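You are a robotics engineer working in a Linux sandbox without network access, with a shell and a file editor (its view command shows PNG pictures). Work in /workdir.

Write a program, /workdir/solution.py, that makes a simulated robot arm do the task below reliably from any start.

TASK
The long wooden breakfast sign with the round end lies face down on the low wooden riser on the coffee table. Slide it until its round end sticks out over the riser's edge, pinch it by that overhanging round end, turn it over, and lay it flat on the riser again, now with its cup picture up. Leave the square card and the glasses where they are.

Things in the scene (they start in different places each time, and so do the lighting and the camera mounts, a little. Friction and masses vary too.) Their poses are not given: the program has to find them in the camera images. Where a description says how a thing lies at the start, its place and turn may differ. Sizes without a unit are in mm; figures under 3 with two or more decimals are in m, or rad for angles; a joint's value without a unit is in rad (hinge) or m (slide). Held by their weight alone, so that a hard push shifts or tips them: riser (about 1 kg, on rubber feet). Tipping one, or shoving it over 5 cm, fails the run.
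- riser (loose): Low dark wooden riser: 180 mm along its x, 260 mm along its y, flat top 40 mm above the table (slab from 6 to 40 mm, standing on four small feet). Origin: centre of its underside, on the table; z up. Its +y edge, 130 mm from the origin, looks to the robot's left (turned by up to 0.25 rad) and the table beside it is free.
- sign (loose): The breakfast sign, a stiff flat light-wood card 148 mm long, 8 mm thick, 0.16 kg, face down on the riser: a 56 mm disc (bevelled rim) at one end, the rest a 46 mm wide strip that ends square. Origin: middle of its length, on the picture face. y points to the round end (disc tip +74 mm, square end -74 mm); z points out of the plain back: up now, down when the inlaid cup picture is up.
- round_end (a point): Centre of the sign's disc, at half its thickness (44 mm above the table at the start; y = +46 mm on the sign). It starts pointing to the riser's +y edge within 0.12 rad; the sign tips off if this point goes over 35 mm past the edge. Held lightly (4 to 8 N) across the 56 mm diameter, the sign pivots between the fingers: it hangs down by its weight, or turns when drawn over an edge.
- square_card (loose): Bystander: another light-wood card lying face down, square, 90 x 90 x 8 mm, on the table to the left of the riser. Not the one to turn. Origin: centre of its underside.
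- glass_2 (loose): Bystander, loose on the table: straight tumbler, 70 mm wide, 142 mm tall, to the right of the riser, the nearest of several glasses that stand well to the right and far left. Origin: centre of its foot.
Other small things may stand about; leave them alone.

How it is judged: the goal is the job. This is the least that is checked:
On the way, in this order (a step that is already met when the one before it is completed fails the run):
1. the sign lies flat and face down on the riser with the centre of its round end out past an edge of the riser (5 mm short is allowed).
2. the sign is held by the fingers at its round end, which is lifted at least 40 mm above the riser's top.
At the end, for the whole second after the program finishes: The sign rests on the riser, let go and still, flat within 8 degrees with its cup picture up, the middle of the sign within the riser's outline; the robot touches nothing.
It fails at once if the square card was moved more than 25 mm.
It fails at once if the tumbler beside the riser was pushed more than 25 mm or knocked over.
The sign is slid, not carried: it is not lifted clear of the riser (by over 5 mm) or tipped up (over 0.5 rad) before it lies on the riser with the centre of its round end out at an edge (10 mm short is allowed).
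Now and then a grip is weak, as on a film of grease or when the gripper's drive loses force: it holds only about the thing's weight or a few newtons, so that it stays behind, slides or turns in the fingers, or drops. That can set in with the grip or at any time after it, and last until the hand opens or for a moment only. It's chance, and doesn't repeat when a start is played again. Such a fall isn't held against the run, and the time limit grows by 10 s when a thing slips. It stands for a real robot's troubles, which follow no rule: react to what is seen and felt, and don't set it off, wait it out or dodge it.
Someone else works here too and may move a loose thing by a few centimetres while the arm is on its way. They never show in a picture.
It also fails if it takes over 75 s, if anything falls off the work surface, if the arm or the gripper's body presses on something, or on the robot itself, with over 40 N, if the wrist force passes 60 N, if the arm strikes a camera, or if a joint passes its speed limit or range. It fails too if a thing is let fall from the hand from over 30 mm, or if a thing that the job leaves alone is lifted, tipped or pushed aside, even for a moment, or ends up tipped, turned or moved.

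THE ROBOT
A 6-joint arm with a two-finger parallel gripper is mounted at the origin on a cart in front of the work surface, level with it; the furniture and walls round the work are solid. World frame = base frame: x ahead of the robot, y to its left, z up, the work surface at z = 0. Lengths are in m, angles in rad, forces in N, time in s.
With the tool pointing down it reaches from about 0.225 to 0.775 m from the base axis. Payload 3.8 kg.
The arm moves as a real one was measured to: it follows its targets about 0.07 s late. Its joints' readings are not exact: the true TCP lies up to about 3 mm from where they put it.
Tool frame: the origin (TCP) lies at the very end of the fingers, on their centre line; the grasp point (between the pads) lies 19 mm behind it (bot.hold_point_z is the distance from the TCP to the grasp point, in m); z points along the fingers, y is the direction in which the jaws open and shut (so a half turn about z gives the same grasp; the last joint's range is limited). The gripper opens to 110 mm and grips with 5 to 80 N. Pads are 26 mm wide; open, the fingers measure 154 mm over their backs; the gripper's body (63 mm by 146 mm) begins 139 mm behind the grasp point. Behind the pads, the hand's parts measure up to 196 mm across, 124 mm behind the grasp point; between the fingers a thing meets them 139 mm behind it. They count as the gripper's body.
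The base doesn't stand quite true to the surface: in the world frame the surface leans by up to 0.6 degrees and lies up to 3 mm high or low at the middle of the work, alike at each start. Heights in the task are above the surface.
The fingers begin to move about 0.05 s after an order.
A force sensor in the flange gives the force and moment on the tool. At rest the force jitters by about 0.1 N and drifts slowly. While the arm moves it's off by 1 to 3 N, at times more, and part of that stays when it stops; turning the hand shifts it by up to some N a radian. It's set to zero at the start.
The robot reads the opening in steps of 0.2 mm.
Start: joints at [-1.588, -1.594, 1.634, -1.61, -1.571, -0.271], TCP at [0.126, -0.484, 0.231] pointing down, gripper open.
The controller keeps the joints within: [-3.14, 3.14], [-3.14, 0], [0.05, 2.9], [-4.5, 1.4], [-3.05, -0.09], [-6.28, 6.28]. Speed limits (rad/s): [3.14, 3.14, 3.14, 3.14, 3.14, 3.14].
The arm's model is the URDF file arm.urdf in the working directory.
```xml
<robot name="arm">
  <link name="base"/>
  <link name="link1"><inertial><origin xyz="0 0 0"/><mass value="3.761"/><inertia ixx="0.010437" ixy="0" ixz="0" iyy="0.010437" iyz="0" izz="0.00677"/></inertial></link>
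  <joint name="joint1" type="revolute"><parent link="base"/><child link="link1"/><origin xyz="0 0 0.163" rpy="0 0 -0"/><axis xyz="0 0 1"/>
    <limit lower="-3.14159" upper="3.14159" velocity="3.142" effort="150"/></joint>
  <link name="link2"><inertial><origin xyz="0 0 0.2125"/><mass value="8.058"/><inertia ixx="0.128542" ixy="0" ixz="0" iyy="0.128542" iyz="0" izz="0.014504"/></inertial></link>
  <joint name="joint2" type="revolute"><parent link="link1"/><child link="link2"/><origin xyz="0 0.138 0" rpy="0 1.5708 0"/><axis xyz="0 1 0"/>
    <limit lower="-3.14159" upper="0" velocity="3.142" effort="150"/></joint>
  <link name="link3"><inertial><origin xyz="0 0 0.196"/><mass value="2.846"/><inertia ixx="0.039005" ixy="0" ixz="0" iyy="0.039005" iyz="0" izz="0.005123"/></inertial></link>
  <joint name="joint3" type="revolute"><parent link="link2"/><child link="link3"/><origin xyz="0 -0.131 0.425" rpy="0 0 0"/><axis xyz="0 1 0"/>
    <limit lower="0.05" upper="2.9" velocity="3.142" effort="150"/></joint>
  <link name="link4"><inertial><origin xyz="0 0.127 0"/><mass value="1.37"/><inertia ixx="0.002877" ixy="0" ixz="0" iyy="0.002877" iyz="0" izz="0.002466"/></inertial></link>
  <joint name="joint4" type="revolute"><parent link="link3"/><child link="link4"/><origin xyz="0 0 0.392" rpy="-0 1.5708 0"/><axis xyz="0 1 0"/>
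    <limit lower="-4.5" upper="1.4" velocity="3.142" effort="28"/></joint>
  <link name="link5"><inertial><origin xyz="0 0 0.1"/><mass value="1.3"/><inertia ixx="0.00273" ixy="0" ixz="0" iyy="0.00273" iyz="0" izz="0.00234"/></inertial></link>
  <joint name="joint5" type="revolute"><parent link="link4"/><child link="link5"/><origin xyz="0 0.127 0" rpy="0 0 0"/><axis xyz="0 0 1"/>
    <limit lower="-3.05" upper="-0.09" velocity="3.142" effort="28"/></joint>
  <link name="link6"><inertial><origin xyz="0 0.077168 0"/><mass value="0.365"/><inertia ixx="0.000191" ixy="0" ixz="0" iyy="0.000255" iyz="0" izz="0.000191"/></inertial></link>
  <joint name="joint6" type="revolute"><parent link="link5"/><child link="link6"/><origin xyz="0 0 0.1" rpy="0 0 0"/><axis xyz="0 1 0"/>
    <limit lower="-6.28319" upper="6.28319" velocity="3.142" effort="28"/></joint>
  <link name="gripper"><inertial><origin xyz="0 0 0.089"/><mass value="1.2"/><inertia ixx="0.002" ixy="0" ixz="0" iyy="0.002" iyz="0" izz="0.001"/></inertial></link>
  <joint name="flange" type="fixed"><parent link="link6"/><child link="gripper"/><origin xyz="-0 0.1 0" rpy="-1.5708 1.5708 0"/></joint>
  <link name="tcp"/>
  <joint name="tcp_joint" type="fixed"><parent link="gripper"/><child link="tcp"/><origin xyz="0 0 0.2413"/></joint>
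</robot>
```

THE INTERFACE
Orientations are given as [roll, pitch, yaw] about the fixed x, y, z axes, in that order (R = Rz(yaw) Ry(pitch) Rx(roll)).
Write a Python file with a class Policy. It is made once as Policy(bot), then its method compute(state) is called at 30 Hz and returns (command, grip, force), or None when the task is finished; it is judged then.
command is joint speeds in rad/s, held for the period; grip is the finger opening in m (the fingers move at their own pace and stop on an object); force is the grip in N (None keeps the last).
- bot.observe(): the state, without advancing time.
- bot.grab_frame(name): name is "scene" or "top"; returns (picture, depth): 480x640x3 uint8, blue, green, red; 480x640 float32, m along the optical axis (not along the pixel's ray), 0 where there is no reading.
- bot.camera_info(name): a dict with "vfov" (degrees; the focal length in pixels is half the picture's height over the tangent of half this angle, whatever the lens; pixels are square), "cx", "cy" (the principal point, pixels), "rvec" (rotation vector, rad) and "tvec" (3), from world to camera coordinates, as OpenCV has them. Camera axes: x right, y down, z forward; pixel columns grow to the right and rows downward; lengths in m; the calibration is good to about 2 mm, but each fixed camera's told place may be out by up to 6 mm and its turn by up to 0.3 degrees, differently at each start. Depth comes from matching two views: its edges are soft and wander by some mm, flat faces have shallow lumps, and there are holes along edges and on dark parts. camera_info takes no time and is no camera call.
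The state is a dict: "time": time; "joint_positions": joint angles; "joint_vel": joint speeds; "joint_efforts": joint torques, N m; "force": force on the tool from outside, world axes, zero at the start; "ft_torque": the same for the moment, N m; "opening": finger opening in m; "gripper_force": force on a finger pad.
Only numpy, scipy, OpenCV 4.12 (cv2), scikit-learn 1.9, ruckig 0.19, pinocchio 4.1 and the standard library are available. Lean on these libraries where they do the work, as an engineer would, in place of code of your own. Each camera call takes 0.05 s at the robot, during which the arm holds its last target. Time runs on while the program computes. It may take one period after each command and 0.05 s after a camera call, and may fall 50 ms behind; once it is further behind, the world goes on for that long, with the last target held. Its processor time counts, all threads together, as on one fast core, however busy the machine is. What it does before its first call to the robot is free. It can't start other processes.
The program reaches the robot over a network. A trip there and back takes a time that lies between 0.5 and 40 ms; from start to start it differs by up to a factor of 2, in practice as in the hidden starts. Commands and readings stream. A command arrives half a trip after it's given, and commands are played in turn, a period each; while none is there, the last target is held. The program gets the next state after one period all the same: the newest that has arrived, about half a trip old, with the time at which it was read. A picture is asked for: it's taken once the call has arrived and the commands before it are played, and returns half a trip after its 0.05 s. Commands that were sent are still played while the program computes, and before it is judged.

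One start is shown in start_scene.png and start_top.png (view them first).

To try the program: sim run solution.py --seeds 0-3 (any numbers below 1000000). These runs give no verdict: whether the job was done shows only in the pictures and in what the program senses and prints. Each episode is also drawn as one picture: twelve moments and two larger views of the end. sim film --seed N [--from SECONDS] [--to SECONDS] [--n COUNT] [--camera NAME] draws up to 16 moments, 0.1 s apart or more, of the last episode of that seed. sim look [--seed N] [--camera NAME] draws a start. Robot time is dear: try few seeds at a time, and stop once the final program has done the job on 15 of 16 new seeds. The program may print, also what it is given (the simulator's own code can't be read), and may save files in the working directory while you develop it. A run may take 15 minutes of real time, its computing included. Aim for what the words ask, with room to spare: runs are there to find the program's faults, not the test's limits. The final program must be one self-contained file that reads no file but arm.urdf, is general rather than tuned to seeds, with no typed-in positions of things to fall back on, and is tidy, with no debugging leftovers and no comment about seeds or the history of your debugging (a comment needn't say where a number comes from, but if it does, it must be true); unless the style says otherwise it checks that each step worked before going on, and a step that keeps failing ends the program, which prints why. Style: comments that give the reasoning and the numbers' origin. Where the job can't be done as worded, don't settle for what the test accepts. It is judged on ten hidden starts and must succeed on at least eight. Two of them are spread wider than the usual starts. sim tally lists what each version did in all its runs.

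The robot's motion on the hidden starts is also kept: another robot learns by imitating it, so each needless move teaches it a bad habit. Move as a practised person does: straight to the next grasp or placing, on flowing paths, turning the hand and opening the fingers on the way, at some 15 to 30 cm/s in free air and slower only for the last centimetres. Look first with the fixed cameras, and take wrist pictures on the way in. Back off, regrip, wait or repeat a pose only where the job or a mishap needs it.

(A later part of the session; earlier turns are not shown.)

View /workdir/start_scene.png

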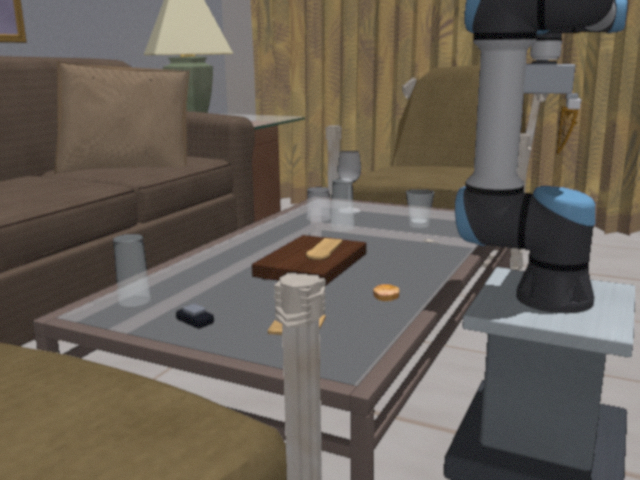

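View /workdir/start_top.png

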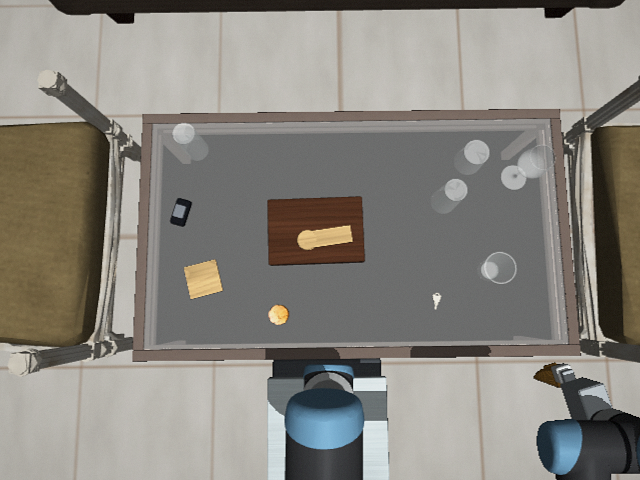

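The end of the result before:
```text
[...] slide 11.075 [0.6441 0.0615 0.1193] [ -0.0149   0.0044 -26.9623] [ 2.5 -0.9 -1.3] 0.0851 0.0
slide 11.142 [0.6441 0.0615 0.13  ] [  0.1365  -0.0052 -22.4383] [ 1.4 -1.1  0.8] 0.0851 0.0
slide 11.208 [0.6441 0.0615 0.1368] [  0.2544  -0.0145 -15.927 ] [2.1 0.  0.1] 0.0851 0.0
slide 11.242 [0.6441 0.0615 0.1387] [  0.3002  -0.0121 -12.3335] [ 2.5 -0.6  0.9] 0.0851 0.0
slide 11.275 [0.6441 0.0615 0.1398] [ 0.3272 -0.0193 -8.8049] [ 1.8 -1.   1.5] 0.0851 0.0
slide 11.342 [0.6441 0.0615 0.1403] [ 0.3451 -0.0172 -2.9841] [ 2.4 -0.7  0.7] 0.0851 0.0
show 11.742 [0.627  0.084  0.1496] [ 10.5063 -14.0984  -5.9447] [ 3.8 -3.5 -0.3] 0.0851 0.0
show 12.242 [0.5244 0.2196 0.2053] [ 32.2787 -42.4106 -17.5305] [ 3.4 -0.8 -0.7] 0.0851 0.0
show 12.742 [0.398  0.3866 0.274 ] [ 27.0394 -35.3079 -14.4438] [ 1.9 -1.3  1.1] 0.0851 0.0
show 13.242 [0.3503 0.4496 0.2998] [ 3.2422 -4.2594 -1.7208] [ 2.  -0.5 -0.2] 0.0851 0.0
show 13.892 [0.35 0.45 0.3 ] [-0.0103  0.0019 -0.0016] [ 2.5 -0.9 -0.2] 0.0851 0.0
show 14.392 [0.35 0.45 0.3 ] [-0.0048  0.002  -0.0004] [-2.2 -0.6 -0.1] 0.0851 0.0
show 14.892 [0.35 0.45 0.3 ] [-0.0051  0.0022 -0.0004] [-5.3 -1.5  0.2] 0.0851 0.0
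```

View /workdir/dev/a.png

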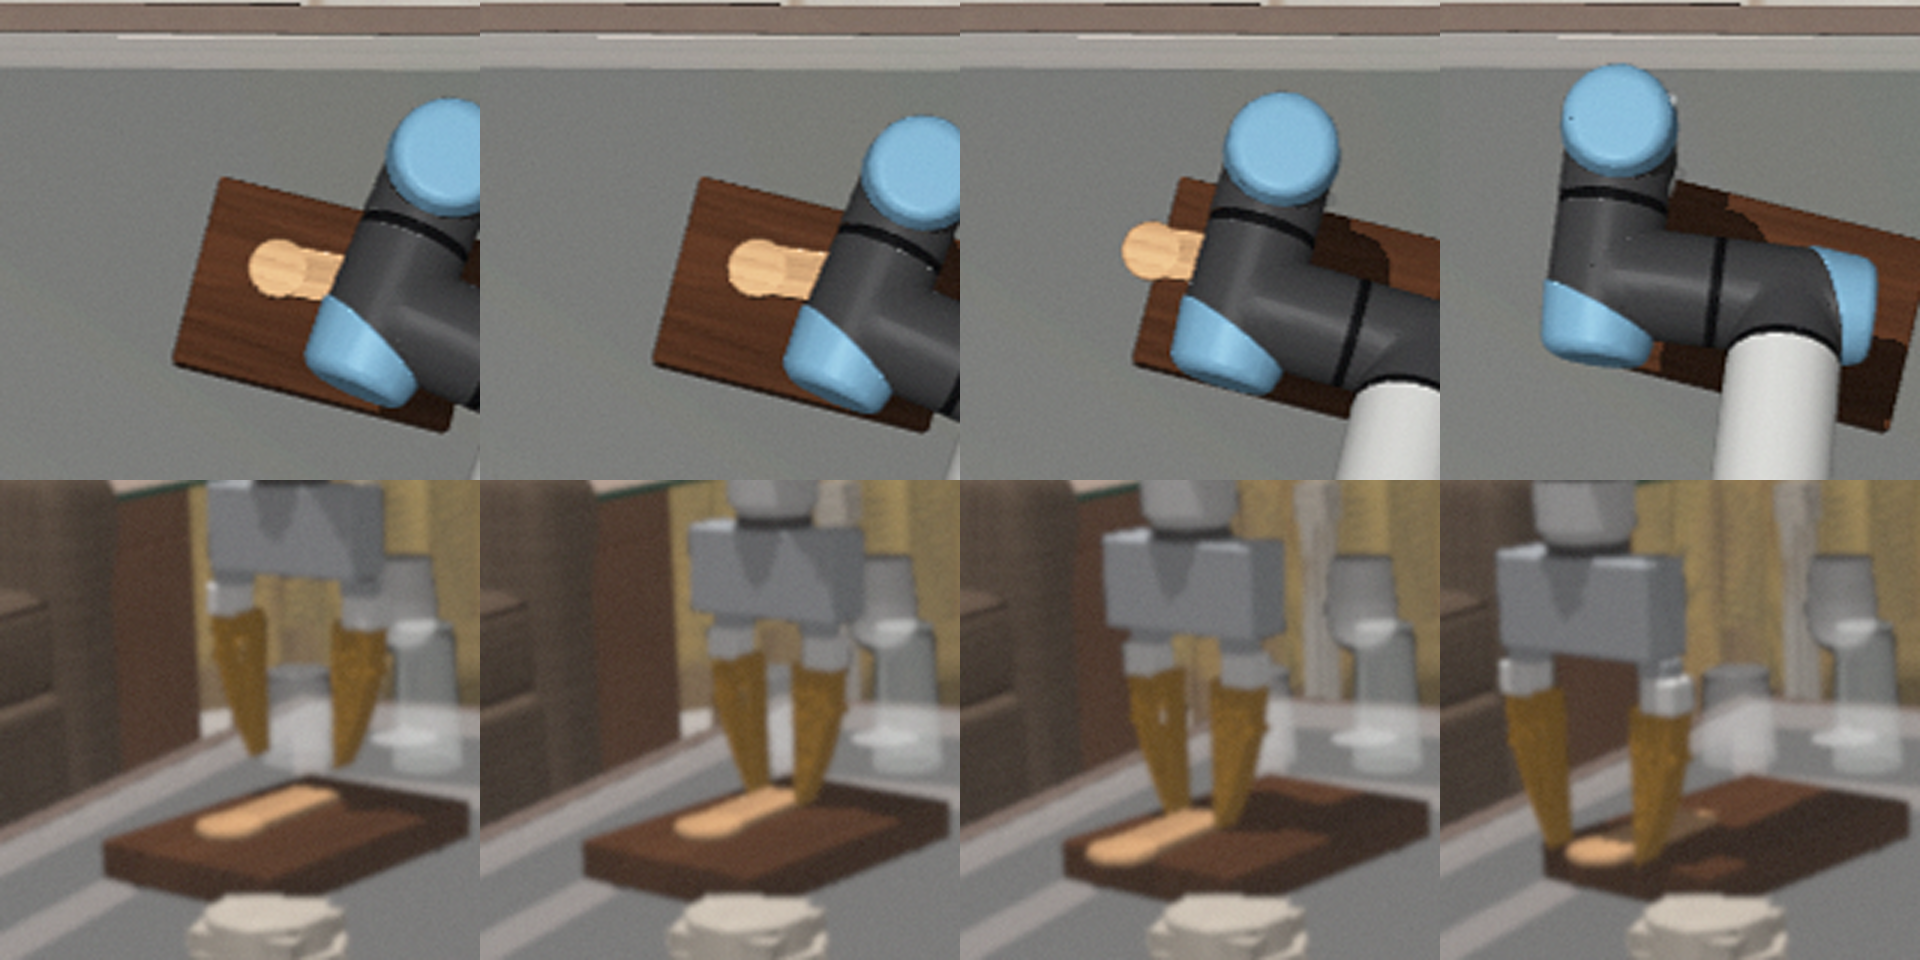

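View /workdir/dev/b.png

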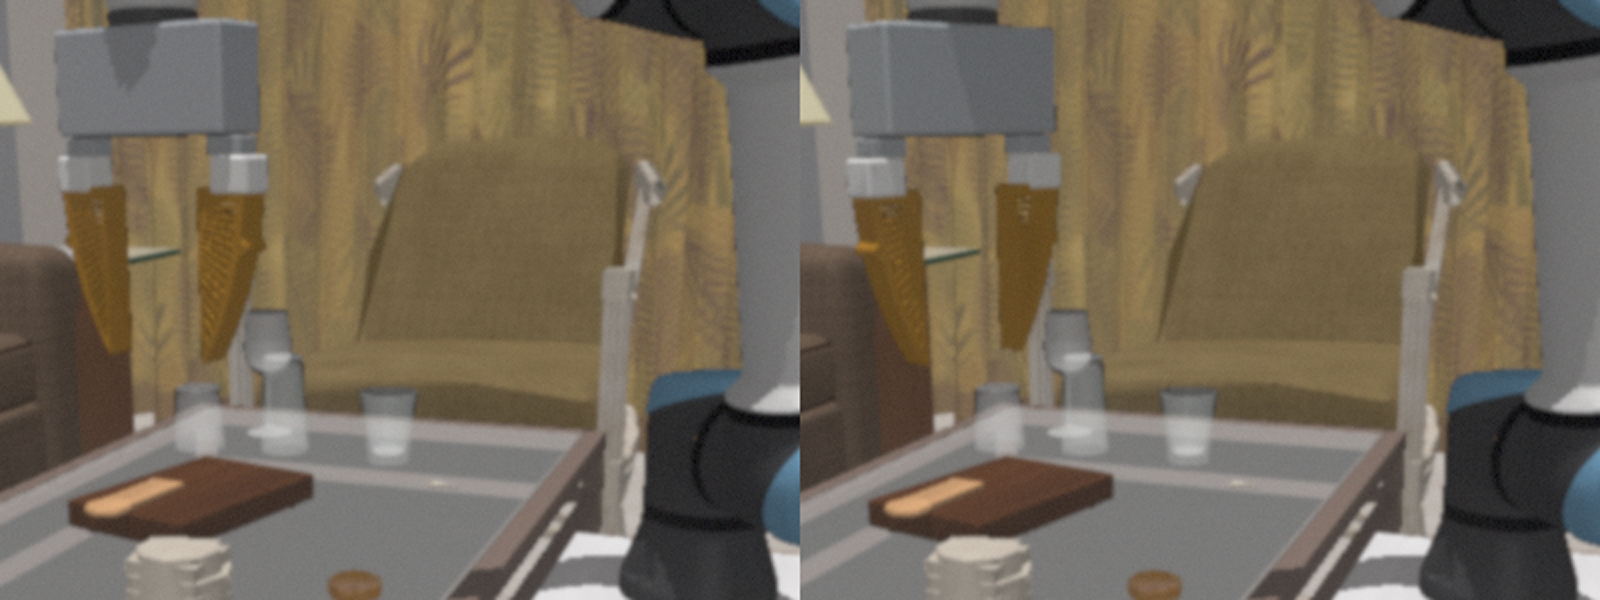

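```bash
cd /workdir; cat > dev/v3.py <<'E'
import pickle,cv2,numpy as np
log,pics,it,isc=pickle.load(open('dev/probe.pkl','rb'))
ims=[pickle.load(open(f'dev/cap{k}.pkl','rb'))['top'] for k in (0,4,5)]+[p[3] for p in pics[3:6]]
cols=[]
for im,dp in ims:
    a=im[110:310,230:430].astype(np.float32)+1; t=np.median(im[150:330,170:520].reshape(-1,3),0); print(t); a=a/t
    cm=lambda x,lo,hi:cv2.applyColorMap(np.clip((x-lo)/(hi-lo)*255,0,255).astype(np.uint8),cv2.COLORMAP_JET)
    d=cm(dp[110:310,230:430],.9,1.45); d[dp[110:310,230:430]==0]=0
    cols.append(np.vstack([im[110:310,230:430],cm(a[...,1]/a[...,2],.4,1),cm(a[...,0]/a[...,2],0,1),d]))
    g=(a[...,1]/a[...,2]); w=a[...,0]/a[...,2]<.75; print(np.histogram(g[w],np.arange(.4,1,.03))[0])
cv2.imwrite('dev/a.png',cv2.resize(np.hstack(cols),None,fx=1.5,fy=1.5))
E
python dev/v3.py
```

View /workdir/dev/a.png

```text
[117. 118. 117.]
[   0    0    1   13  143 2041 2525  137   51   47   48   30   66   72
  328  417   86   27   46]
[112. 109. 107.]
[   0    1    2   12  132 2593 2087   80   33   30   33   36   53  223
 1701  133  137  263  285]
[115. 114. 112.]
[   0    0    1    7   69 2188 2759   56   50   30   30   50   40   36
  106   95  224  399  118]
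[121. 124. 122.]
[  0   1   1  11  26 168 662 419 181 108  45  52 225 202  76  14  25  14
   4]
[121. 125. 123.]
[  0   2   4  10  52 216 809 607 273 148  58  42  33  28  29  16  21  18
   4]
[120. 123. 122.]
[   0    0    0    3   16  251 2680 2189  153   74   62   82  416  440
   81    6    2    0    0]
```

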